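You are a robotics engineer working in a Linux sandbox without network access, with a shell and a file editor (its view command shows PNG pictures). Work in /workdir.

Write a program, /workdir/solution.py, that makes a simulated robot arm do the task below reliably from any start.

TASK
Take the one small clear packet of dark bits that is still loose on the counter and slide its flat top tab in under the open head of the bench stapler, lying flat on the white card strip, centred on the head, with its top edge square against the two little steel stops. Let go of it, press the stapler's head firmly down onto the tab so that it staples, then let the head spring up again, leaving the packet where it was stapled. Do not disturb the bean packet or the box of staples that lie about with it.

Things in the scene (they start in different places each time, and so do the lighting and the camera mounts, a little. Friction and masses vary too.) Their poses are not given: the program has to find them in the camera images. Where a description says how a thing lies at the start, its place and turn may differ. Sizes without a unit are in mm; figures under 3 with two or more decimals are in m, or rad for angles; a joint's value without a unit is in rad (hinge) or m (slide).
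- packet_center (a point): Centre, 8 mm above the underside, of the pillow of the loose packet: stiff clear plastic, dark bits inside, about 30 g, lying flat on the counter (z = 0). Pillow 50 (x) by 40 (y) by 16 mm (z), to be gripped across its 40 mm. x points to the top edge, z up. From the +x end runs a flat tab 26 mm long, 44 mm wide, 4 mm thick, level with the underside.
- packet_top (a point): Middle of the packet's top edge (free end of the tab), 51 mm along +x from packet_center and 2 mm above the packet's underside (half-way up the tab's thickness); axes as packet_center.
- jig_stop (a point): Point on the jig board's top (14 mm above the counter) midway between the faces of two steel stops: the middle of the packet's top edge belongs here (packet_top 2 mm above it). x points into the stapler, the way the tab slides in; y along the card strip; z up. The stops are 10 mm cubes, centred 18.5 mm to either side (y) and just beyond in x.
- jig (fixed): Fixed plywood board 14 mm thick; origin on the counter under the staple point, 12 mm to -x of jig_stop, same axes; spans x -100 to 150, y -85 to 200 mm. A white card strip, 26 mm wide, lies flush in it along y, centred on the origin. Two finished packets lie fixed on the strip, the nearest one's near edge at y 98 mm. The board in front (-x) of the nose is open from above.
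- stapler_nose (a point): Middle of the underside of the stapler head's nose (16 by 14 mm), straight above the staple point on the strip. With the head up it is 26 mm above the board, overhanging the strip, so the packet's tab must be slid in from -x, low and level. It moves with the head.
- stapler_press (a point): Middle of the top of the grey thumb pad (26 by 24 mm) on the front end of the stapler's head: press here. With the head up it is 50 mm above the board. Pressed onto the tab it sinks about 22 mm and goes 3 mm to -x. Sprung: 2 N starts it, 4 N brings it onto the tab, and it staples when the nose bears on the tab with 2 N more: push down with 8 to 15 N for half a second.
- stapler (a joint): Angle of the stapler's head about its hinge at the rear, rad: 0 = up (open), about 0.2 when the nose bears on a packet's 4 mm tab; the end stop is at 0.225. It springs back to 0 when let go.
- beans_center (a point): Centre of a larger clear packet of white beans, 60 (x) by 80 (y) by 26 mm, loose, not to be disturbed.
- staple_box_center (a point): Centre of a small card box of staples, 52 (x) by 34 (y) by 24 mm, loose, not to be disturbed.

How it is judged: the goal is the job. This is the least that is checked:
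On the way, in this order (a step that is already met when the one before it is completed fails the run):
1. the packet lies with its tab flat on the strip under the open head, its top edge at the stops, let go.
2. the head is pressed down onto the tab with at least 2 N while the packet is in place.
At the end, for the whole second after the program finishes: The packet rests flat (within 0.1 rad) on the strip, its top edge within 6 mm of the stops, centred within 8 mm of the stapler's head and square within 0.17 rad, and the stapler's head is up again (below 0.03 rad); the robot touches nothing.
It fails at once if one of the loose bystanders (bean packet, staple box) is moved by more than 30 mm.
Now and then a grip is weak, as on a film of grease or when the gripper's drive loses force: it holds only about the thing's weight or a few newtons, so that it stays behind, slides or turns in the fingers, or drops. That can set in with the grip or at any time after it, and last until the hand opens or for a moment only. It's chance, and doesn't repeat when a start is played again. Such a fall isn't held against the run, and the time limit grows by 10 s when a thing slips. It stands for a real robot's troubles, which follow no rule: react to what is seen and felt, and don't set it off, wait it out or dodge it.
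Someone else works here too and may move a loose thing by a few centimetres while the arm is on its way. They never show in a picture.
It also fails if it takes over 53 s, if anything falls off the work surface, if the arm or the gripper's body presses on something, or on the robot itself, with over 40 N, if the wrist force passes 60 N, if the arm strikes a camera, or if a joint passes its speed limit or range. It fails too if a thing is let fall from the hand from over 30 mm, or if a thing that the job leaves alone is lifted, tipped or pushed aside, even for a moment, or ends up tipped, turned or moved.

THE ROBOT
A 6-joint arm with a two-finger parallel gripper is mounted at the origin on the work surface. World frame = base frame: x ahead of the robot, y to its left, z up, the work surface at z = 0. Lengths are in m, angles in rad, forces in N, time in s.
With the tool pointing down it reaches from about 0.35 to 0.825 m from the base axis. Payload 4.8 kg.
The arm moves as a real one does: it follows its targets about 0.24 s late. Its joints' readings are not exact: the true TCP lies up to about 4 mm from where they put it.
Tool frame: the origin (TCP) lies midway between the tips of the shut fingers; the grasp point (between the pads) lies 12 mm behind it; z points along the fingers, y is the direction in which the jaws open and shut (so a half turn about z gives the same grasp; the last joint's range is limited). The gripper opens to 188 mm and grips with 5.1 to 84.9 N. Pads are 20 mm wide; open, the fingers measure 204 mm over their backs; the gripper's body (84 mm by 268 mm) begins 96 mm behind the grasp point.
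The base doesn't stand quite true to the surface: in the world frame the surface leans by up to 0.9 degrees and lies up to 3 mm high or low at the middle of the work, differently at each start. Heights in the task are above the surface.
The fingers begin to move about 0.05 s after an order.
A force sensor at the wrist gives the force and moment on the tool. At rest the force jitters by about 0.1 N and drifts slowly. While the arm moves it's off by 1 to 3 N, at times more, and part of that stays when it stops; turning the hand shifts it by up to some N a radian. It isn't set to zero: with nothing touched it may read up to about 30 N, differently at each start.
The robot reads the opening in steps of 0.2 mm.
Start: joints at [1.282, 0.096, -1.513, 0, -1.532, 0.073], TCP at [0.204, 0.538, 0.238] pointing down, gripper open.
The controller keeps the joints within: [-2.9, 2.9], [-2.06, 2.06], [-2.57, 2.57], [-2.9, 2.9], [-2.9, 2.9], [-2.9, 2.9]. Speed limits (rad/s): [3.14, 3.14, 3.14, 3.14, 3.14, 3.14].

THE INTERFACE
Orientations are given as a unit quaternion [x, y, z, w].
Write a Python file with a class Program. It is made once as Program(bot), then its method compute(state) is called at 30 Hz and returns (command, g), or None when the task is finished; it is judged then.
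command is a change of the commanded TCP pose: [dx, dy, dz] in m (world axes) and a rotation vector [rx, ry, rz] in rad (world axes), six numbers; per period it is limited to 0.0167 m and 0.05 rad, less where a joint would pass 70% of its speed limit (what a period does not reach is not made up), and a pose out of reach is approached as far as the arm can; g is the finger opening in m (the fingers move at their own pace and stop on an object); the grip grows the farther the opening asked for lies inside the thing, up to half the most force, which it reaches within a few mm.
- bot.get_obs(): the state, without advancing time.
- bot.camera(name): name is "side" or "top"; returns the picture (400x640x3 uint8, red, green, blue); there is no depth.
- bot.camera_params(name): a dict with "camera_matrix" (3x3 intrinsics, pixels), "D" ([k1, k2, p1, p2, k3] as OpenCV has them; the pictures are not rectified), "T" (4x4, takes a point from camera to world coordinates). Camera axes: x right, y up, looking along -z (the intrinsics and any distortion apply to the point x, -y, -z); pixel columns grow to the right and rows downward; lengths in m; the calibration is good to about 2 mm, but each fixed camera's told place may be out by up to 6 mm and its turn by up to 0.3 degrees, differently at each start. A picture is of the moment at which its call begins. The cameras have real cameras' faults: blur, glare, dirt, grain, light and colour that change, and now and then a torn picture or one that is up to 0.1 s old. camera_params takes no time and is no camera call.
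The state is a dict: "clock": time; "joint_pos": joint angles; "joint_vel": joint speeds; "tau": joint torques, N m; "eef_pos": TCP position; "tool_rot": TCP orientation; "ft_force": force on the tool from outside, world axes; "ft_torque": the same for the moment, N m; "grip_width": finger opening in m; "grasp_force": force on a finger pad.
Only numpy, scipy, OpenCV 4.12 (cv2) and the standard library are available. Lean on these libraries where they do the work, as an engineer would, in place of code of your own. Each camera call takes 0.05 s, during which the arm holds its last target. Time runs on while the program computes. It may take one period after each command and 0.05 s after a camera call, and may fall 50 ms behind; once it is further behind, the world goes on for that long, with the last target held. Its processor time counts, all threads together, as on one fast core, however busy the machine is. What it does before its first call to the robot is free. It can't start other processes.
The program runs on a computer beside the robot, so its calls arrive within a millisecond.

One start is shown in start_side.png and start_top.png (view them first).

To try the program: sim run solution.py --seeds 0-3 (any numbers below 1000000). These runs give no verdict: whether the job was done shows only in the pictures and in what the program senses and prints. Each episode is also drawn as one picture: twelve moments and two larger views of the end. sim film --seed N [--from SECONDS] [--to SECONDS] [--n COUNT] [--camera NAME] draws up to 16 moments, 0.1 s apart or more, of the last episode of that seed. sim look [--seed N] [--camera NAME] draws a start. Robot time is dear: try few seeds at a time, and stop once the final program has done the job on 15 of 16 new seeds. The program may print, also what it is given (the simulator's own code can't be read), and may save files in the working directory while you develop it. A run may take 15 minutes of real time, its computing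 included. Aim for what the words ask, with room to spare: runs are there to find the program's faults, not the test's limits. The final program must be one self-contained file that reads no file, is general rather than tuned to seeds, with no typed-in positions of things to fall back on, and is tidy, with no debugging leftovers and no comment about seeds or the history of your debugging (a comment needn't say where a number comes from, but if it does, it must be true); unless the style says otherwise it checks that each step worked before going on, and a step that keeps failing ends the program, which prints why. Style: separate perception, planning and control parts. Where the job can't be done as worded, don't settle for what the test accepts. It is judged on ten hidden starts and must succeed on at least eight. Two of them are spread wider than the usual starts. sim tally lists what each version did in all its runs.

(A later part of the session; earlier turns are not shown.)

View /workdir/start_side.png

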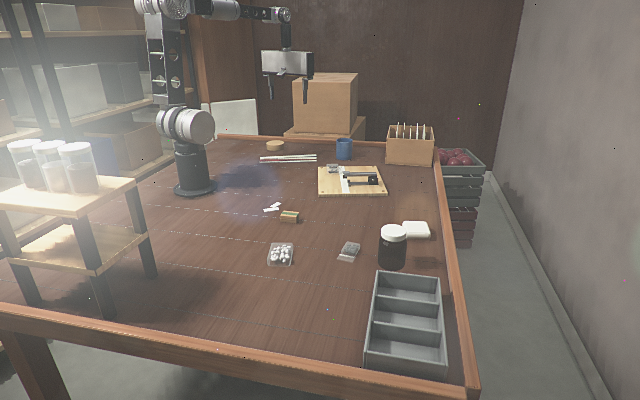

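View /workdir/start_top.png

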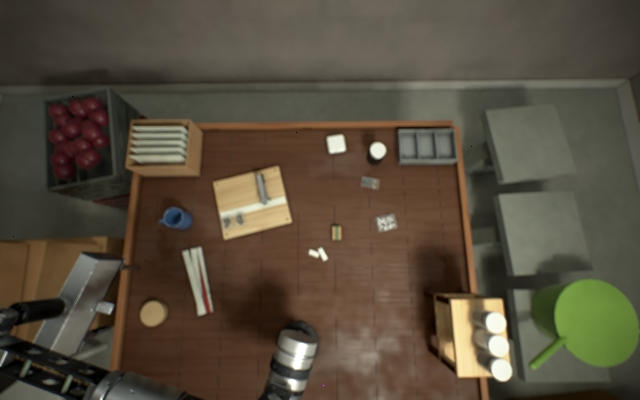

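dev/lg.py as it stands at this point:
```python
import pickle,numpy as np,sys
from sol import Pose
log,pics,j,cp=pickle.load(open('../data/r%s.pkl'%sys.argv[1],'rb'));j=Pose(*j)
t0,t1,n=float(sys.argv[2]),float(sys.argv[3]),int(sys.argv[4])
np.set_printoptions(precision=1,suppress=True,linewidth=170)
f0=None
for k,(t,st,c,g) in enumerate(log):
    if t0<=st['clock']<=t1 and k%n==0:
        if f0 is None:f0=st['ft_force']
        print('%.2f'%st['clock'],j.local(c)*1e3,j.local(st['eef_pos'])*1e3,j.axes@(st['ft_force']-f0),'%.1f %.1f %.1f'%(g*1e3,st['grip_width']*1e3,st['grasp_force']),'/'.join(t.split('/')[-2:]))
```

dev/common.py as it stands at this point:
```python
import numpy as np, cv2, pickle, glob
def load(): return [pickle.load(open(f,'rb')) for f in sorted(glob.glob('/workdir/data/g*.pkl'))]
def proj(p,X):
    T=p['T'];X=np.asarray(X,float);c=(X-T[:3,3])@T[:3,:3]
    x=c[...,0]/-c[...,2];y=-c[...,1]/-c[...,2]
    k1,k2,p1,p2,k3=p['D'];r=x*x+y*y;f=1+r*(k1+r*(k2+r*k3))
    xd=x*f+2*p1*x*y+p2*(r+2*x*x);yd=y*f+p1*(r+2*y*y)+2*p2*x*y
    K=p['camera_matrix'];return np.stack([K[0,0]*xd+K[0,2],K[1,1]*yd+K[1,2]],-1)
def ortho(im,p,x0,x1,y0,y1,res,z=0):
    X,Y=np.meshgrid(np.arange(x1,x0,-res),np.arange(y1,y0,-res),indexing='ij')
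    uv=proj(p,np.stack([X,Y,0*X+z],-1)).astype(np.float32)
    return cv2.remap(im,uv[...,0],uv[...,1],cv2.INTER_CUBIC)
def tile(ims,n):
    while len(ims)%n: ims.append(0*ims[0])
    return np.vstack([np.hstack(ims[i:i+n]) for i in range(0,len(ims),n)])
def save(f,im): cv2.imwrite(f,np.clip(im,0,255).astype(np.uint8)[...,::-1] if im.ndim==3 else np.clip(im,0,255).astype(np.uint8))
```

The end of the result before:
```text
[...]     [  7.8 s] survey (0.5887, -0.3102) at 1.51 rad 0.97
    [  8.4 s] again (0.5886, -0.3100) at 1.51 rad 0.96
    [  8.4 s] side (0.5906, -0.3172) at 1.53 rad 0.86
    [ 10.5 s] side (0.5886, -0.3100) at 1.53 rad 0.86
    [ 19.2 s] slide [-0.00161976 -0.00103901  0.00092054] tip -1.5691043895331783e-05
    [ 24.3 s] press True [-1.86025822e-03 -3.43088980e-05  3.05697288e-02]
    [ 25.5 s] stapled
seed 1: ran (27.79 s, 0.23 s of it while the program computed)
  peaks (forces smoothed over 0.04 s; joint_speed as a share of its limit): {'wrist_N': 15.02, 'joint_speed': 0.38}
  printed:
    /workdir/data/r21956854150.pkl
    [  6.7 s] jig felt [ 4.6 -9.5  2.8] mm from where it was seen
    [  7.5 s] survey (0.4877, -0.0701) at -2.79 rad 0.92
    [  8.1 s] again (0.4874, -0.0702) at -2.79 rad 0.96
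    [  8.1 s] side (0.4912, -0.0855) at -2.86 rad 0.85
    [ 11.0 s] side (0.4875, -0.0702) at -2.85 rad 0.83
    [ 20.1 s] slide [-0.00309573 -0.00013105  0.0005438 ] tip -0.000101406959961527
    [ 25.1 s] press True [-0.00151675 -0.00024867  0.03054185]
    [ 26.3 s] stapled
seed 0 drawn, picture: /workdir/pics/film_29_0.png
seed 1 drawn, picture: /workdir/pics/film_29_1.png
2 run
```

```bash
cd /workdir/dev; python3 lg.py 21956854150 4.7 7.2 2; python3 lg.py 21956854150 13.0 25.6 3; cat > b1.py <<'E'
import pickle,sys
from common import *
from sol import *
ims=[]
for r in sys.argv[1:]:
    log,pics,j,cp=pickle.load(open('../data/r%s.pkl'%r,'rb'));j=Pose(*j)
    for n in('top',):
      P=[p for p in pics if p[0]==n];c=Camera(n,cp[n],1);c.position=P[-1][4]
      g=j.world(level_grid(np.arange(.06,-.13,-.0005),np.arange(.14,-.1,-.0005),.008))
      for p in(P[0],P[-2],P[-1]):
        o=c.sample(p[2],g);cv2.rectangle(o,(240,148),(320,248),(0,255,0),1);ims.append(o)
save('/tmp/a.png',tile(ims,3))
E
python3 b1.py 21956845794 21956854150
```

View /tmp/a.png

View /workdir/pics/film_29_1.png

```text
4.75 [-16.6   0.   -2.6] [-16.8  -0.2   1.7] [0. 0. 0.] 36.0 36.1 0.0 feel_jig/probe
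4.82 [-16.6   0.   -3.8] [-16.8  -0.2   0.5] [-0.1  0.  -0.3] 36.0 36.1 0.0 feel_jig/probe
4.88 [-16.8  -0.2  10. ] [-16.6  -0.2  -0. ] [-2.  -0.7  7.7] 36.0 36.1 4.5 probe/jump_to
4.95 [-16.8  -0.2  10. ] [-16.5  -0.2  -0. ] [-2.8 -1.   9.7] 36.0 36.1 4.9 lift_off/wait
5.02 [-16.8  -0.2  10. ] [-16.6  -0.2   0. ] [-0.6 -0.5  7.7] 36.0 36.1 3.9 lift_off/wait
5.08 [-16.8  -0.2  10. ] [-16.6  -0.1   0.1] [-0.3 -0.1  0.7] 36.0 36.1 0.4 lift_off/wait
5.15 [-16.8  -0.2   3. ] [-17.1  -0.2   1. ] [-0.  -0.3  0.2] 36.0 36.1 0.0 lift_off/jump_to
5.22 [-16.8  -0.2   3. ] [-18.5  -0.4   2.4] [-0.3  0.1 -0.1] 36.0 36.1 0.0 lift_off/wait
5.28 [-16.2  -0.2   3. ] [-19.2  -0.6   3.1] [-0.6 -0.1 -0. ] 36.0 36.1 0.0 feel_jig/probe
5.35 [-15.   -0.2   3. ] [-19.4  -0.6   3. ] [-0.5 -0.3 -0.4] 36.0 36.1 0.0 feel_jig/probe
5.42 [-13.8  -0.2   3. ] [-19.1  -0.5   3.1] [-0.4 -0.2 -0.7] 36.0 36.1 0.0 feel_jig/probe
5.48 [-12.6  -0.2   3. ] [-18.3  -0.5   3.7] [-0.5  0.2 -0.4] 36.0 36.1 0.0 feel_jig/probe
5.55 [-11.4  -0.2   3. ] [-16.6  -0.4   4.6] [-0.1 -0.4  0.5] 36.0 36.1 0.0 feel_jig/probe
5.62 [-10.2  -0.2   3. ] [-15.1  -0.4   4.6] [-0.5  0.1 -0.2] 36.0 36.1 0.0 feel_jig/probe
5.68 [-9.  -0.2  3. ] [-13.8  -0.4   4.2] [-0.5 -0.2 -0.5] 36.0 36.1 0.0 feel_jig/probe
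5.75 [-7.8 -0.2  3. ] [-12.7  -0.4   3.8] [-0.1  0.3 -0.4] 36.0 36.1 0.0 feel_jig/probe
5.82 [-6.6 -0.2  3. ] [-11.5  -0.4   3.4] [-0.6 -0.3 -0.6] 36.0 36.1 0.0 feel_jig/probe
5.88 [-5.4 -0.2  3. ] [-10.3  -0.3   3.1] [-0.6 -0.2 -0.4] 36.0 36.1 0.0 feel_jig/probe
5.95 [-4.2 -0.2  3. ] [-9.1 -0.3  3. ] [-0.8  0.1 -0.6] 36.0 36.1 0.0 feel_jig/probe
6.02 [-3.  -0.2  3. ] [-7.9 -0.3  2.8] [-0.4  0.1 -0.4] 36.0 36.1 0.0 feel_jig/probe
6.08 [-1.8 -0.2  3. ] [-6.7 -0.3  2.7] [-0.  -0.6  0. ] 36.0 36.1 0.0 feel_jig/probe
6.15 [-0.6 -0.2  3. ] [-5.5 -0.3  2.7] [-0.4 -0.1 -0.3] 36.0 36.1 0.0 feel_jig/probe
6.22 [ 0.6 -0.2  3. ] [-4.2 -0.3  2.6] [-0.5  0.1  0. ] 36.0 36.1 0.0 feel_jig/probe
6.28 [ 1.8 -0.2  3. ] [-3.  -0.3  2.6] [-0.5 -0.1 -0.6] 36.0 36.1 0.0 feel_jig/probe
6.35 [ 3.  -0.2  3. ] [-1.7 -0.2  2.6] [-0.8 -0.3 -0.7] 36.0 36.1 0.0 feel_jig/probe
6.42 [ 4.2 -0.2  3. ] [-0.4 -0.2  2.6] [-0.4 -0.1 -0.1] 36.0 36.1 0.0 feel_jig/probe
6.48 [ 5.4 -0.2  3. ] [ 0.8 -0.2  2.6] [-0.2 -0.4 -0.6] 36.0 36.1 0.0 feel_jig/probe
6.55 [ 6.6 -0.2  3. ] [ 1.8 -0.2  2.6] [-0.2  0.4  0.1] 36.0 36.1 0.0 feel_jig/probe
6.62 [ 0.6 -0.2  2.7] [ 2.  -0.3  2.3] [-4.1 -0.4  2.9] 36.0 36.1 2.7 probe/jump_to
6.68 [-6.  -0.3  2.3] [ 2.  -0.3  2.1] [-7.8 -0.5  4.8] 36.0 36.1 3.6 feel_jig/wait
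6.75 [-6.  -0.3  2.3] [ 2.  -0.3  2. ] [-6.3 -0.3  3.3] 36.0 36.1 3.2 feel_jig/wait
6.82 [-6.  -0.3  2.3] [ 1.9 -0.3  2.1] [-0.1  0.5 -0.8] 36.0 36.1 0.1 feel_jig/wait
6.88 [-6.  -0.3  2.3] [ 1.2 -0.5  2.1] [ 0.2  0.  -0.3] 36.0 36.1 0.0 feel_jig/wait
6.95 [-6.  -0.3  3.3] [-0.7 -0.9  2. ] [-0.7 -0.  -0.1] 50.0 36.1 0.0 rise/move
7.02 [-6.  -0.3  8. ] [-2.8 -1.2  1.9] [-0.2 -0.4 -0.2] 50.0 36.9 0.0 rise/move
7.08 [-6.  -0.3 16.5] [-4.5 -1.5  2.1] [-1.8 -0.6  0.1] 50.0 45.6 0.0 rise/move
7.15 [-6.  -0.3 28.8] [-4.4 -1.5  3.6] [-0.1  0.3 -0.7] 50.0 49.0 0.0 rise/move
13.03 [ -58.4 -243.9   -8.9] [ -58.5 -244.    -3.5] [0. 0. 0.] 68.0 67.9 0.0 grip/probe
13.12 [ -58.4 -243.9  -11.1] [ -58.5 -244.    -5.7] [0.7 0.3 0. ] 68.0 67.9 0.0 grip/probe
13.22 [ -58.4 -243.9  -13.3] [ -58.5 -244.    -7.9] [ 0.6 -0.2 -0.3] 68.0 67.9 0.0 grip/probe
13.32 [ -58.4 -243.9  -15.5] [ -58.5 -244.   -10.1] [ 0.9  0.3 -0.5] 68.0 67.9 0.0 grip/probe
13.43 [ -58.4 -243.9  -17.7] [ -58.5 -244.   -12.3] [ 0.6 -0.2 -0.6] 68.0 67.9 0.0 grip/probe
13.53 [ -58.4 -244.   -10.1] [ -58.4 -244.   -14.1] [-1.2  1.2  3.8] 68.0 67.9 1.3 probe/jump_to
13.62 [ -58.4 -244.   -10.1] [ -58.1 -244.   -14.2] [-1.7  0.8 13.9] 68.0 67.9 7.1 grip/wait
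13.72 [ -58.4 -244.   -10.1] [ -58.2 -243.6  -14.2] [-2.   4.3 14.7] 28.0 67.1 8.0 set_fingers/wait
13.82 [ -58.4 -244.   -10.1] [ -57.3 -239.7  -14.2] [ 0.   6.  12.1] 28.0 49.4 7.3 grip/set_fingers
13.93 [ -58.4 -244.   -10.1] [ -57.3 -240.5  -14.1] [ 0.5 -0.9  7.1] 28.0 39.9 46.4 grip/wait
14.03 [ -58.4 -244.    -9.6] [ -57.4 -240.5  -14.2] [ 1.  -0.3  6. ] 28.0 39.9 45.7 carry/move
14.12 [ -58.4 -244.    -5.2] [ -57.4 -240.5  -14.2] [ 1.  -0.   5.3] 28.0 39.9 45.3 carry/move
14.22 [ -58.4 -244.     3.6] [ -57.3 -240.5  -14.1] [ 0.5 -0.4 -0.5] 28.0 39.9 42.3 carry/move
14.32 [ -58.4 -244.    13.9] [ -59.  -239.9  -11.1] [-0.   0.3 -1.3] 28.0 39.9 42.0 carry/move
14.43 [ -58.4 -244.    23.7] [ -60.9 -239.7   -3.3] [ 0.2  0.1 -1.3] 28.0 39.9 42.0 carry/move
14.53 [ -58.4 -244.    29.5] [ -59.6 -241.2    6.6] [ 0.1  0.6 -0.8] 28.0 39.9 42.0 carry/move
14.62 [ -58.4 -244.    31. ] [ -58.7 -242.4   16.1] [ 0.7  0.3 -0.2] 28.0 39.9 42.0 carry/wait
14.72 [ -58.4 -244.    31. ] [ -58.5 -243.2   23.1] [ 0.2 -0.1 -0.2] 28.0 39.9 42.0 carry/wait
14.82 [ -58.5 -243.5   31. ] [ -58.5 -243.6   26.9] [ 0.4 -0.4 -0.3] 28.0 39.9 42.0 carry/move
14.93 [ -59.2 -238.6   31. ] [ -58.7 -243.8   28.8] [ 0.2 -0.2 -0.6] 28.0 39.9 42.0 carry/move
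15.03 [ -60.7 -228.8   31. ] [ -58.9 -243.7   29.9] [ 0.1 -0.8 -1.2] 28.0 39.9 42.0 carry/move
15.12 [ -62.3 -217.3   31. ] [ -58.  -243.3   32.5] [ 0.3 -0.7 -0.1] 28.0 39.9 42.0 carry/move
15.22 [ -64.  -205.9   31. ] [ -57.5 -238.8   33.5] [ 0.8  0.5 -1.8] 28.0 39.9 42.0 carry/move
15.32 [ -65.7 -194.4   31. ] [ -58.8 -229.4   33.7] [ 0.3 -0.6 -1.7] 28.0 39.9 42.0 carry/move
15.43 [ -67.3 -183.    31. ] [ -60.6 -218.8   33.7] [-0.  -1.2  0.6] 28.0 39.9 42.0 carry/move
15.53 [ -69.  -171.6   31. ] [ -62.7 -207.5   33.8] [-0.5  1.  -0.3] 28.0 39.9 42.0 carry/move
15.62 [ -70.7 -160.1   31. ] [ -64.2 -196.2   33.9] [-1.2  0.3 -1. ] 28.0 39.9 42.0 carry/move
15.72 [ -72.3 -148.7   31. ] [ -65.7 -184.7   33.9] [-0.5  0.1 -1.7] 28.0 39.9 42.0 carry/move
15.82 [ -74.  -137.3   31. ] [ -67.2 -173.2   33.9] [-0.3  0.2 -1.6] 28.0 39.9 42.0 carry/move
15.93 [ -75.7 -125.8   31. ] [ -68.8 -161.7   33.9] [-0.1 -0.2 -0.5] 28.0 39.9 42.0 carry/move
16.02 [ -77.3 -114.4   31. ] [ -70.3 -150.2   34. ] [-1.2  0.2 -0.8] 28.0 39.9 42.0 carry/move
16.12 [ -79.  -102.9   31. ] [ -71.8 -138.6   34. ] [-1.8 -0.8 -1.7] 28.0 39.9 42.0 carry/move
16.23 [-80.7 -91.5  31. ] [ -73.3 -127.1   34. ] [-1.7  0.3 -1. ] 28.0 39.9 42.0 carry/move
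16.32 [-82.3 -80.1  31. ] [ -74.8 -115.5   34. ] [-0.4  0.  -0.5] 28.0 39.9 42.0 carry/move
16.43 [-84.  -68.6  31. ] [ -76.3 -104.    34. ] [-0.7 -1.1 -0.7] 28.0 39.9 42.0 carry/move
16.52 [-85.7 -57.2  31. ] [-77.9 -92.4  34. ] [-1.7 -0.9 -1.9] 28.0 39.9 42.0 carry/move
16.62 [-87.3 -45.8  31. ] [-79.4 -80.9  34. ] [-0.9 -1.2 -0.5] 28.0 39.9 42.0 carry/move
16.73 [-89.  -34.3  31. ] [-80.9 -69.3  34.1] [-0.7  0.  -1.1] 28.0 39.9 42.0 carry/move
16.82 [-90.7 -22.9  31. ] [-82.5 -57.8  34.1] [-0.7 -0.4 -1.9] 28.0 39.9 42.0 carry/move
16.93 [-92.3 -11.4  31. ] [-84.  -46.2  34.1] [ 0.1 -1.7 -0. ] 28.0 39.9 42.0 carry/move
17.02 [-93.5  -3.3  31. ] [-85.6 -34.7  34.1] [-0.6 -1.3 -0.2] 28.0 39.9 42.0 carry/move
17.12 [-94.   0.  31.] [-87.1 -23.6  34.1] [-0.8 -1.  -0.8] 28.0 39.9 42.0 carry/move
17.23 [-94.   0.  31.] [-88.4 -13.4  34.1] [-0.6 -1.2 -2.2] 28.0 39.9 42.0 settle/wait
17.32 [-94.   0.  31.] [-89.3  -6.6  34.1] [-0.6 -3.  -1.6] 28.0 39.9 42.0 settle/wait
17.43 [-94.   0.  31.] [-90.   -3.7  33.9] [-0.9 -1.5 -1. ] 28.0 39.9 42.0 settle/wait
17.52 [-94.   0.  31.] [-91.5  -2.   32.8] [-0.3 -2.1 -0.7] 28.0 39.9 42.0 settle/wait
17.62 [-92.4   0.   29.3] [-92.6  -1.1  32. ] [-0.9 -1.3 -0.7] 28.0 39.9 42.0 slide_in/move
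17.73 [-89.9   0.   26.8] [-93.   -0.5  31.6] [-0.6 -1.  -1. ] 28.0 39.9 42.0 slide_in/move
17.82 [-87.5   0.   24.3] [-93.   -0.4  31. ] [-0.3 -1.3 -0.2] 28.0 39.9 42.0 slide_in/move
17.93 [-85.    0.   21.8] [-92.6  -0.3  27.7] [-0.2 -1.6 -0.4] 28.0 39.9 42.0 slide_in/move
18.02 [-82.6   0.   19.3] [-91.8  -0.1  24. ] [-0.9 -1.6 -1.3] 28.0 39.9 42.0 slide_in/move
18.12 [-80.1   0.   16.8] [-88.5   0.6  22. ] [-0.4 -1.9 -0.4] 28.0 39.9 42.0 slide_in/move
18.23 [-77.7   0.   14.3] [-85.5   1.1  19.9] [-0.9 -1.8 -0.3] 28.0 39.9 42.0 slide_in/move
18.32 [-75.2   0.   11.9] [-82.6   1.   17.7] [-0.4 -1.7 -0.5] 28.0 39.9 42.0 slide_in/move
18.43 [-72.8   0.    9.4] [-79.8   0.7  15.3] [-0.8 -1.5 -0.5] 28.0 39.9 42.0 slide_in/move
18.52 [-70.3   0.    6.9] [-77.2   0.4  12.9] [-0.9 -1.4 -0.2] 28.0 39.9 42.0 slide_in/move
18.62 [-67.9   0.    4.4] [-74.6   0.2  10.5] [-0.9 -2.  -1. ] 28.0 39.9 42.0 slide_in/move
18.73 [-65.5   0.    1.9] [-72.1   0.1   8. ] [-0.7 -2.3 -0.6] 28.0 39.9 42.0 slide_in/move
18.82 [-62.2   0.    1.4] [-69.6  -0.    5.6] [-0.4 -1.9 -0.5] 28.0 39.9 42.0 slide_in/move
18.93 [-58.7   0.    1.4] [-67.1  -0.1   3.4] [-0.6 -1.8 -0.7] 28.0 39.9 42.0 slide_in/move
19.02 [-55.2  -0.    1.4] [-64.1  -0.1   2.1] [-1.  -1.7 -0.6] 28.0 39.9 42.0 slide_in/move
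19.12 [-51.7  -0.    1.4] [-60.8  -0.    1.6] [-1.3 -2.2 -1.3] 28.0 39.9 42.0 slide_in/move
19.23 [-48.2   0.    1.4] [-57.4  -0.2   1.3] [-0.5 -2.  -0.7] 28.0 39.9 42.0 slide_in/move
19.32 [-46.2  -0.    1.4] [-53.9  -0.2   1.2] [-0.6 -2.1 -0.8] 28.0 39.9 42.0 slide_in/probe
19.43 [-45.   -0.    1.4] [-50.6  -0.2   1.1] [-0.1 -1.9 -0.7] 28.0 39.9 42.0 slide_in/probe
19.52 [-43.8  -0.    1.4] [-48.2  -0.2   1. ] [-0.7 -2.2 -1. ] 28.0 39.9 42.0 slide_in/probe
19.62 [-42.6  -0.    1.4] [-46.4  -0.2   1. ] [-0.9 -1.8 -0.7] 28.0 39.9 42.0 slide_in/probe
19.73 [-41.4  -0.    1.4] [-44.9  -0.2   1. ] [-1.  -1.5 -0.9] 28.0 39.9 42.0 slide_in/probe
19.82 [-40.2  -0.    1.4] [-43.6  -0.2   1. ] [-0.6 -2.  -0.8] 28.0 39.9 42.0 slide_in/probe
19.93 [-39.   -0.    1.4] [-42.3  -0.2   1. ] [-0.4 -1.9 -1.2] 28.0 39.9 42.0 slide_in/probe
20.02 [-44.1  -0.1   0.5] [-42.1  -0.1   0.5] [-5.  -1.   1.1] 28.0 39.9 41.9 probe/jump_to
20.12 [-44.1  -0.1   0.5] [-42.   -0.2   0.4] [-7.3 -0.9  2.3] 28.0 39.9 41.9 slide_in/wait
20.23 [-44.1  -0.1   0.5] [-42.1  -0.2   0.4] [-7.1 -0.7  3.1] 60.0 39.9 41.9 set_fingers/wait
20.32 [-44.1  -0.1   0.5] [-37.9   0.1   0.8] [-0.2 -1.5 -0.3] 60.0 51.3 0.0 deliver/set_fingers
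20.43 [-44.1  -0.1   0.5] [-39.   -0.1   0.5] [ 0.2 -1.4 -1.2] 60.0 58.9 0.0 deliver/set_fingers
20.52 [-44.1  -0.1   3.2] [-40.5  -0.3   0.4] [-0.4 -1.5  0.5] 60.0 59.9 0.5 rise/move
20.62 [-44.1  -0.1  13.8] [-41.7  -0.6   0.5] [-1.  -2.5 -0.9] 60.0 59.9 0.0 rise/move
20.73 [-44.1  -0.1  31.6] [-43.7  -1.    2.7] [-0.6 -2.1 -0.5] 60.0 59.9 0.0 rise/move
20.82 [-44.1  -0.1  50.2] [-47.6  -1.7   8.6] [-1.2 -1.8 -1.7] 60.0 59.9 0.0 rise/move
20.93 [-44.1  -0.1  66.1] [-48.5  -1.9  22.1] [-1.  -2.2 -1.2] 60.0 59.9 0.0 rise/move
21.02 [-44.1  -0.1  74.1] [-45.7  -1.3  38.4] [-0.2 -1.3 -0.3] 60.0 59.9 0.0 rise/move
21.12 [-39.2   0.4  75. ] [-44.6  -1.1  53.2] [-0.5 -1.1  0.4] 60.0 59.9 0.0 clear_view/move
21.23 [-19.7   2.3  75. ] [-44.1  -1.   63.8] [-1.4 -1.9 -0.6] 60.0 59.9 0.0 clear_view/move
21.32 [11.1  5.5 75. ] [-39.4   0.1  71.1] [-1.7 -2.2  0.1] 60.0 59.9 0.0 clear_view/move
21.43 [30.6  7.4 75. ] [-24.6   3.   74.9] [-1.6 -1.7 -0.1] 60.0 59.9 0.0 clear_view/move
21.52 [35.5  7.9 75. ] [-4.2  5.8 76.8] [-1.1 -1.4 -0.3] 60.0 59.9 0.0 clear_view/wait
21.62 [35.5  7.9 75. ] [16.5  8.4 77.2] [ 1.7 -2.1 -1.9] 60.0 59.9 0.0 clear_view/wait
21.73 [35.5  7.9 75. ] [27.   9.4 77.1] [ 0.  -2.2  0.8] 60.0 59.9 0.0 clear_view/wait
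21.82 [35.5  7.9 75. ] [31.5  9.3 76.2] [-0.1 -1.5  0.2] 60.0 59.9 0.0 clear_view/wait
22.07 [28.8  6.5 75. ] [34.9  8.2 75. ] [-0.3 -1.8 -0.4] 0.0 59.1 0.0 staple/move
22.18 [13.8  3.2 73. ] [34.8  7.8 75. ] [-0.6 -1.6 -0.5] 0.0 41.4 0.0 staple/move
22.27 [ 1.6  0.6 64.9] [30.5  6.6 74.4] [ 1.4 -1.8  0.1] 0.0 17.9 0.0 staple/move
22.38 [-1.   0.  57.1] [19.7  4.3 72. ] [-1.  -2.3  0. ] 0.0 2.5 0.0 staple/move
22.48 [-1.  0. 56.] [ 9.   2.  67.3] [-0.1 -1.9  0.2] 0.0 0.4 0.0 settle/wait
22.57 [-1.  0. 56.] [ 2.   0.5 61.6] [-0.2 -1.  -0.7] 0.0 0.4 0.0 settle/wait
22.68 [-1.  0. 56.] [ 0.1  0.1 58.6] [-0.5 -1.9 -0.3] 0.0 0.4 0.0 settle/wait
22.77 [-1.  0. 56.] [-0.7 -0.1 57.1] [-0.1 -1.7 -0.3] 0.0 0.4 0.0 settle/wait
22.88 [-1.  0. 55.] [-1.  -0.2 56.3] [-0.3 -1.6 -0.1] 0.0 0.4 0.0 press/move
22.98 [-1.   0.  52.2] [-1.  -0.2 55.9] [-0.4 -1.7 -0.2] 0.0 0.4 0.0 press/move
23.07 [-1.   0.  49.3] [-0.9 -0.2 55.1] [-0.5 -1.  -0. ] 0.0 0.4 0.0 press/move
23.18 [-1.   0.  46.4] [-0.7 -0.1 54. ] [-0.3 -1.7 -0.3] 0.0 0.4 0.0 press/move
23.27 [-1.   0.  43.5] [-0.3 -0.1 52.7] [-0.9 -1.6  0.3] 0.0 0.4 0.0 press/move
23.38 [-1.   0.  40.6] [-0.4 -0.1 49.7] [-0.9 -1.8  1.1] 0.0 0.4 0.8 press/move
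23.48 [-1.   0.  37.8] [-0.9 -0.1 46.5] [-1.8 -1.7  2. ] 0.0 0.4 1.3 press/move
23.57 [-1.   0.  34.9] [-1.2 -0.2 43. ] [-2.6 -1.4  2.8] 0.0 0.4 1.6 press/move
23.68 [-1.  0. 32.] [-1.4 -0.2 39.7] [-3.2 -1.7  3.3] 0.0 0.4 1.8 press/move
23.77 [-1.   0.  31.3] [-1.5 -0.2 36.6] [-3.4 -1.7  3.8] 0.0 0.4 2.1 press/move
23.88 [-1.   0.  30.6] [-1.7 -0.2 34. ] [-3.7 -1.4  3.9] 0.0 0.4 2.3 press/move
23.98 [-1.   0.  29.9] [-1.6 -0.2 32.3] [-3.7 -1.5  4. ] 0.0 0.4 2.5 press/move
24.07 [-1.   0.  29.2] [-1.5 -0.2 31.1] [-4.6 -1.6  4.1] 0.0 0.4 2.6 press/move
24.18 [-1.   0.  29.6] [-1.5 -0.2 30.6] [-6.  -1.7  8.9] 0.0 0.4 4.9 press/jump_to
24.27 [-1.   0.  29.6] [-1.5 -0.3 30.6] [-7.  -1.6 11.2] 0.0 0.4 6.1 press/wait
24.38 [-1.   0.  29.6] [-1.5 -0.2 30.5] [-7.  -1.6 11.3] 0.0 0.4 6.3 press/wait
24.48 [-1.   0.  29.6] [-1.5 -0.3 30.5] [-7.2 -1.8 11.2] 0.0 0.4 6.3 staple/press
24.57 [-1.   0.  29.6] [-1.5 -0.2 30.5] [-7.3 -1.7 11.2] 0.0 0.4 6.3 staple/press
24.68 [-1.   0.  29.6] [-1.5 -0.2 30.5] [-7.1 -1.6 11.1] 0.0 0.4 6.3 staple/press
24.77 [-1.   0.  29.6] [-1.5 -0.2 30.5] [-6.9 -1.7 11.4] 0.0 0.4 6.3 staple/press
24.88 [-1.   0.  29.6] [-1.5 -0.2 30.6] [-7.3 -1.5 11.2] 0.0 0.4 6.3 staple/press
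24.98 [-1.   0.  29.6] [-1.5 -0.2 30.6] [-7.3 -1.5 11.1] 0.0 0.4 6.3 staple/press
25.07 [-1.   0.  31.5] [-1.5 -0.2 30.5] [-7.1 -1.6 11.4] 0.0 0.4 6.3 staple/move
25.18 [-1.   0.  37.2] [-1.5 -0.3 30.5] [-7.  -1.5 11.4] 0.0 0.4 6.3 staple/move
25.27 [-1.   0.  42.8] [-1.5 -0.2 30.5] [-7.3 -1.7 11.5] 0.0 0.4 6.3 staple/move
25.38 [-1.   0.  48.5] [-1.7 -0.3 30.8] [-1.1 -0.9  3.6] 0.0 0.4 2.2 staple/move
25.48 [-1.   0.  54.2] [-1.3 -0.3 34.1] [-0.4 -1.6  2.6] 0.0 0.4 1.7 staple/move
25.57 [-1.   0.  63.7] [-0.2 -0.2 40.8] [-0.5 -2.3  2.4] 0.0 0.4 1.3 rise/move
```

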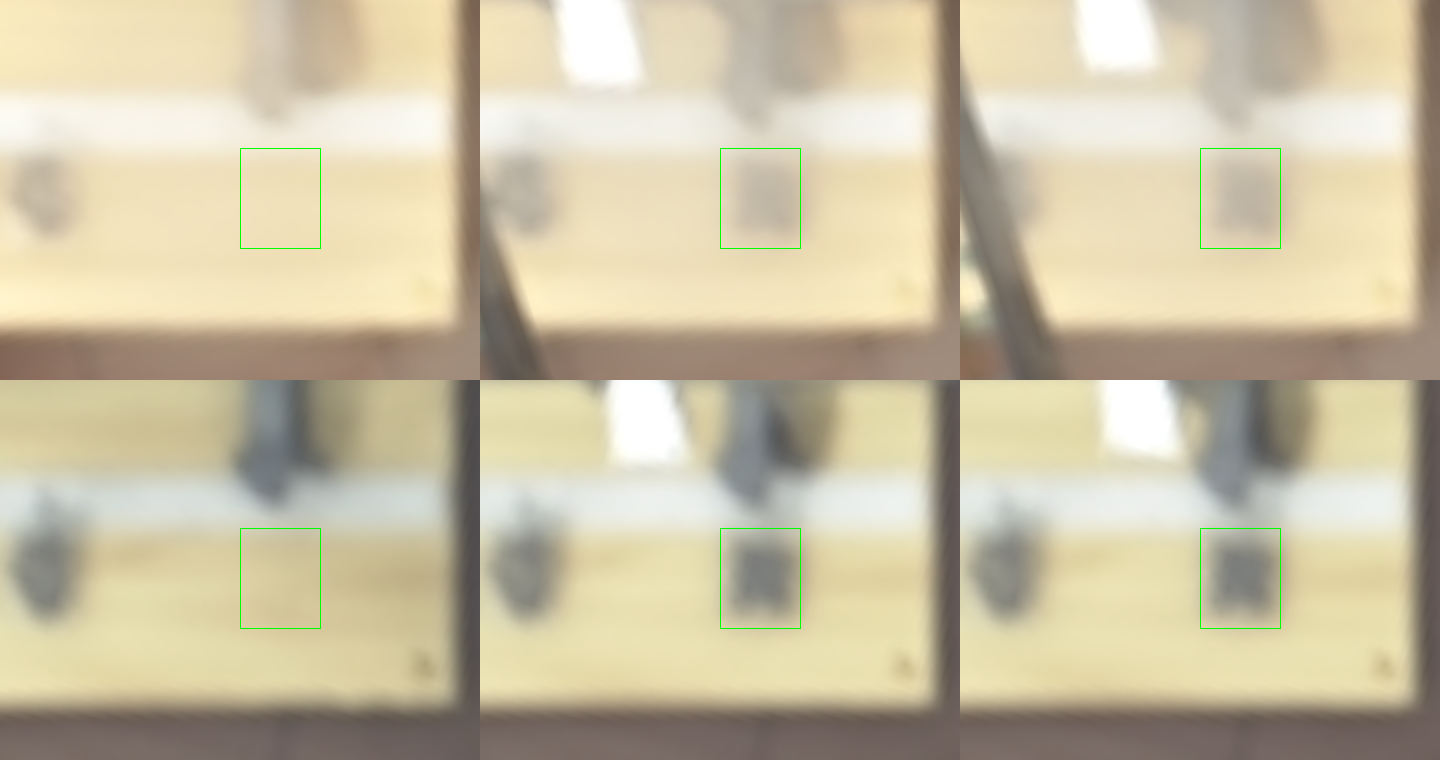

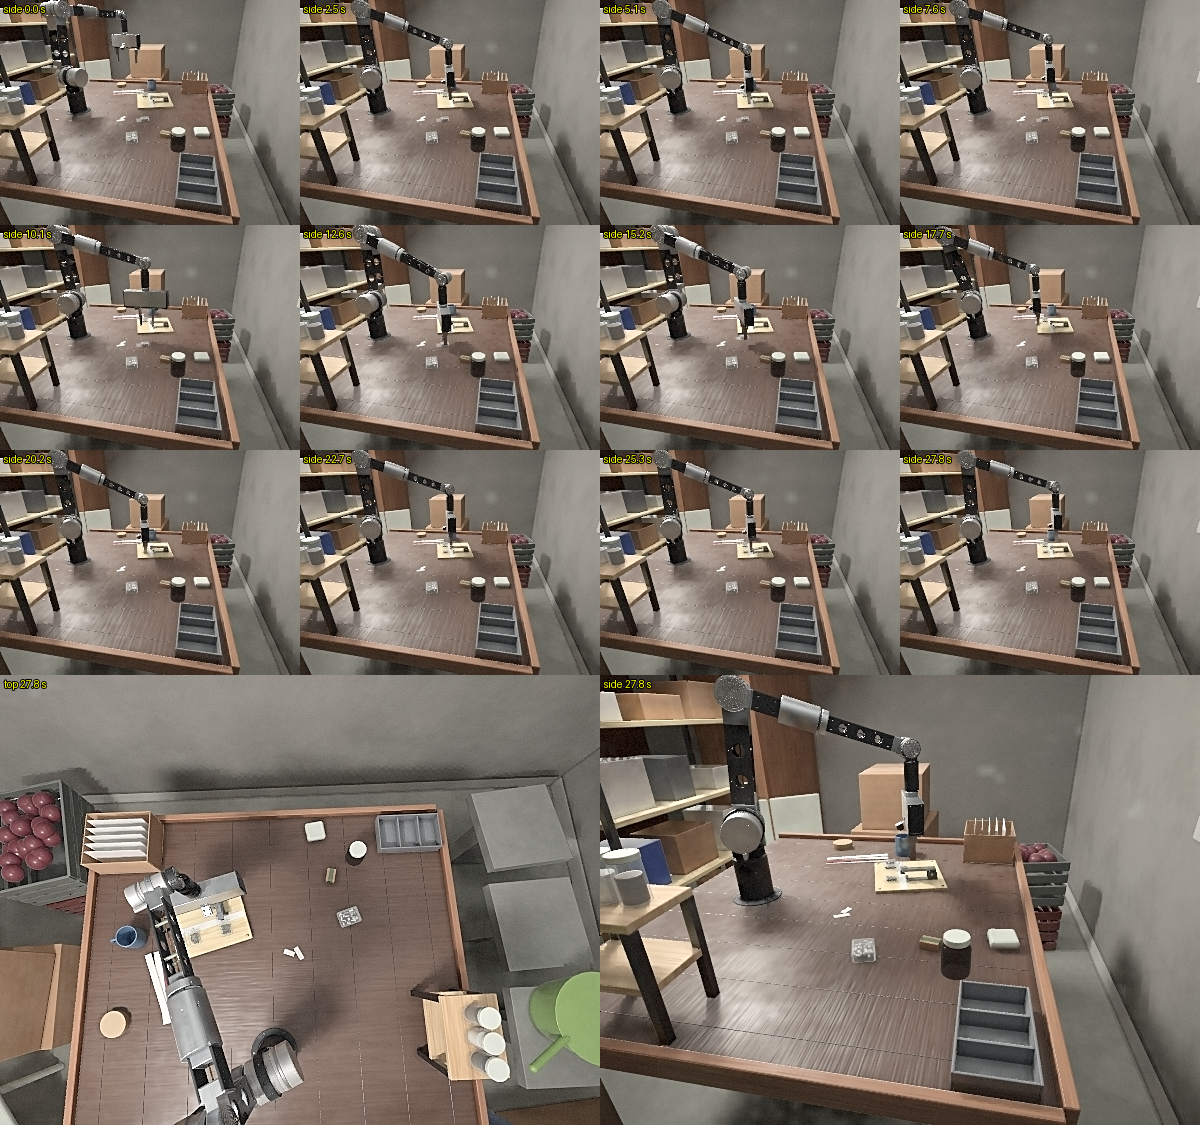

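```bash
cd /workdir/dev; cat > t3.py <<'E'
from common import *
from sol import *
D=load()
class B:
    def __init__(s,d):s.d=d;s.k=0
    def camera(s,n):s.k+=1;return s.d[n][s.k%4]
R=[]
for i,d in enumerate(D):
    top=Camera('top',d['top_p'],.94);a=take_picture(B(d),'top');j=find_jig(top,a)
    out=[]
    for cx,cy in((-.082,-.067),(.132,-.067),(.132,.182),(-.082,.182),(-.039,.12)):
        r=.011 if abs(cx)>.05 else .028
        s=np.arange(-r,r+1e-6,.0005);g=level_grid(s+cx,s+cy,0 if r<.02 else .008);p=top.sample(a.mean(2),j.world(g));w=np.maximum(np.percentile(p,35)-p,0)
        out+=list(((g*w[...,None]).sum((0,1))/(w.sum()+1e-9))[:2]*1e3)
    s=np.arange(-.02,.02,.0005);e=[]
    for pt,n in(((-.1,.05),(-1,0)),((.15,.1),(1,0)),((.06,-.085),(0,-1)),((.06,.2),(0,1))):
        pr=top.sample(a[...,1].copy(),j.world([[[pt[0]+n[0]*t+n[1]*u,pt[1]+n[1]*t+n[0]*u,0] for t in s] for u in np.arange(-.03,.03,.004)])).mean(0)
        e.append(1e3*s[np.argmin(np.gradient(cv2.GaussianBlur(pr[None],(21,1),4)[0]))])
    R.append(out+e)
np.set_printoptions(precision=1,suppress=True,linewidth=150);R=np.array(R);print(R);print(np.median(R,0))
E
python3 t3.py
```

```text
[[-84.  -71.7 136.9 -71.3 137.6 185.3 -76.7 185.7 -37.8 118.7   2.5   3.    2.5   2.5]
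 [-82.2 -71.2 137.5 -69.8 136.9 185.2 -81.1 185.2 -35.6 116.4   2.    2.5   1.    1. ]
 [-86.7 -71.4 134.1 -72.6 134.9 184.  -86.9 183.7 -41.4 116.5   2.5   3.5   1.5   1.5]
 [-84.1 -66.7 138.4 -66.9 137.  189.5 -80.6 186.8 -38.9 118.8   0.    0.5   1.5   0. ]
 [-86.8 -72.4 137.5 -72.7 136.9 184.7 -75.9 180.5 -39.8 114.7   3.    3.    3.    3. ]
 [-78.8 -71.6 137.7 -70.7 138.6 185.9 -84.1 184.8 -37.2 116.7   2.    3.    2.    2. ]
 [-86.6 -70.1 133.1 -70.9 134.6 189.1 -86.5 186.9 -40.3 117.6   2.5   3.    2.5   2.5]
 [-79.2 -69.5 139.2 -69.4 136.3 188.9 -82.2 185.7 -36.6 118.8   0.    0.5   2.5   1.5]
 [-84.8 -68.4 138.7 -69.  138.7 187.1 -80.6 186.8 -36.3 120.2   3.5   4.    2.    2. ]
 [-88.3 -70.  140.3 -69.8 139.9 186.9 -87.2 182.8 -42.3 113.8   4.5   4.5   4.    4. ]
 [-81.7 -70.2 138.5 -70.9 136.7 186.  -81.6 184.7 -38.4 117.8   3.    2.5   2.5   3. ]
 [-82.  -67.4 139.1 -65.7 138.5 187.9 -83.4 188.7 -37.2 120.    1.5   2.5   2.5   2. ]
 [-84.4 -67.6 134.2 -66.  132.9 187.9 -84.8 187.2 -40.2 119.7   1.5   1.5   2.    2. ]
 [-74.9 -69.4 140.1 -70.5 140.4 184.7 -76.7 187.8 -39.3 116.    1.    1.5   1.    1. ]
 [-80.1 -65.9 131.  -66.9 134.  188.9 -81.7 189.9 -38.5 120.4   2.5   2.5   1.    1. ]
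 [-85.3 -67.5 130.5 -68.9 138.  187.8 -81.7 188.7 -39.1 119.5   1.    1.5   2.    1.5]
 [-83.3 -67.1 136.2 -66.9 136.5 188.1 -83.4 187.8 -39.4 120.3   2.    2.    1.5   1. ]
 [-78.9 -71.5 139.5 -70.6 139.4 185.9 -86.7 184.3 -38.8 116.7   2.5   3.    2.5   2.5]
 [-81.6 -68.5 139.9 -68.4 138.4 187.8 -87.8 188.1 -36.3 118.    3.    3.5   3.    3.5]
 [-86.1 -68.4 137.7 -67.4 134.9 187.7 -85.5 186.7 -35.4 120.7   3.    2.5   2.    2.5]
 [-84.8 -67.3 131.  -67.9 132.5 188.2 -86.7 188.  -38.9 120.    1.5   2.    3.    2. ]
 [-87.5 -72.1 137.4 -72.  130.5 190.8 -85.  186.8 -39.8 117.    3.    2.5   2.5   2.5]
 [-88.8 -70.3 138.7 -70.  139.8 182.7 -88.8 183.5 -40.7 117.3   0.    1.5   2.    1. ]
 [-85.  -69.1 135.2 -68.5 135.6 187.1 -83.8 186.5 -40.7 118.4   2.    2.    1.5   1.5]]
[-84.2 -69.4 137.6 -69.6 136.9 187.4 -83.6 186.7 -38.9 118.2   2.3   2.5   2.    2. ]
```

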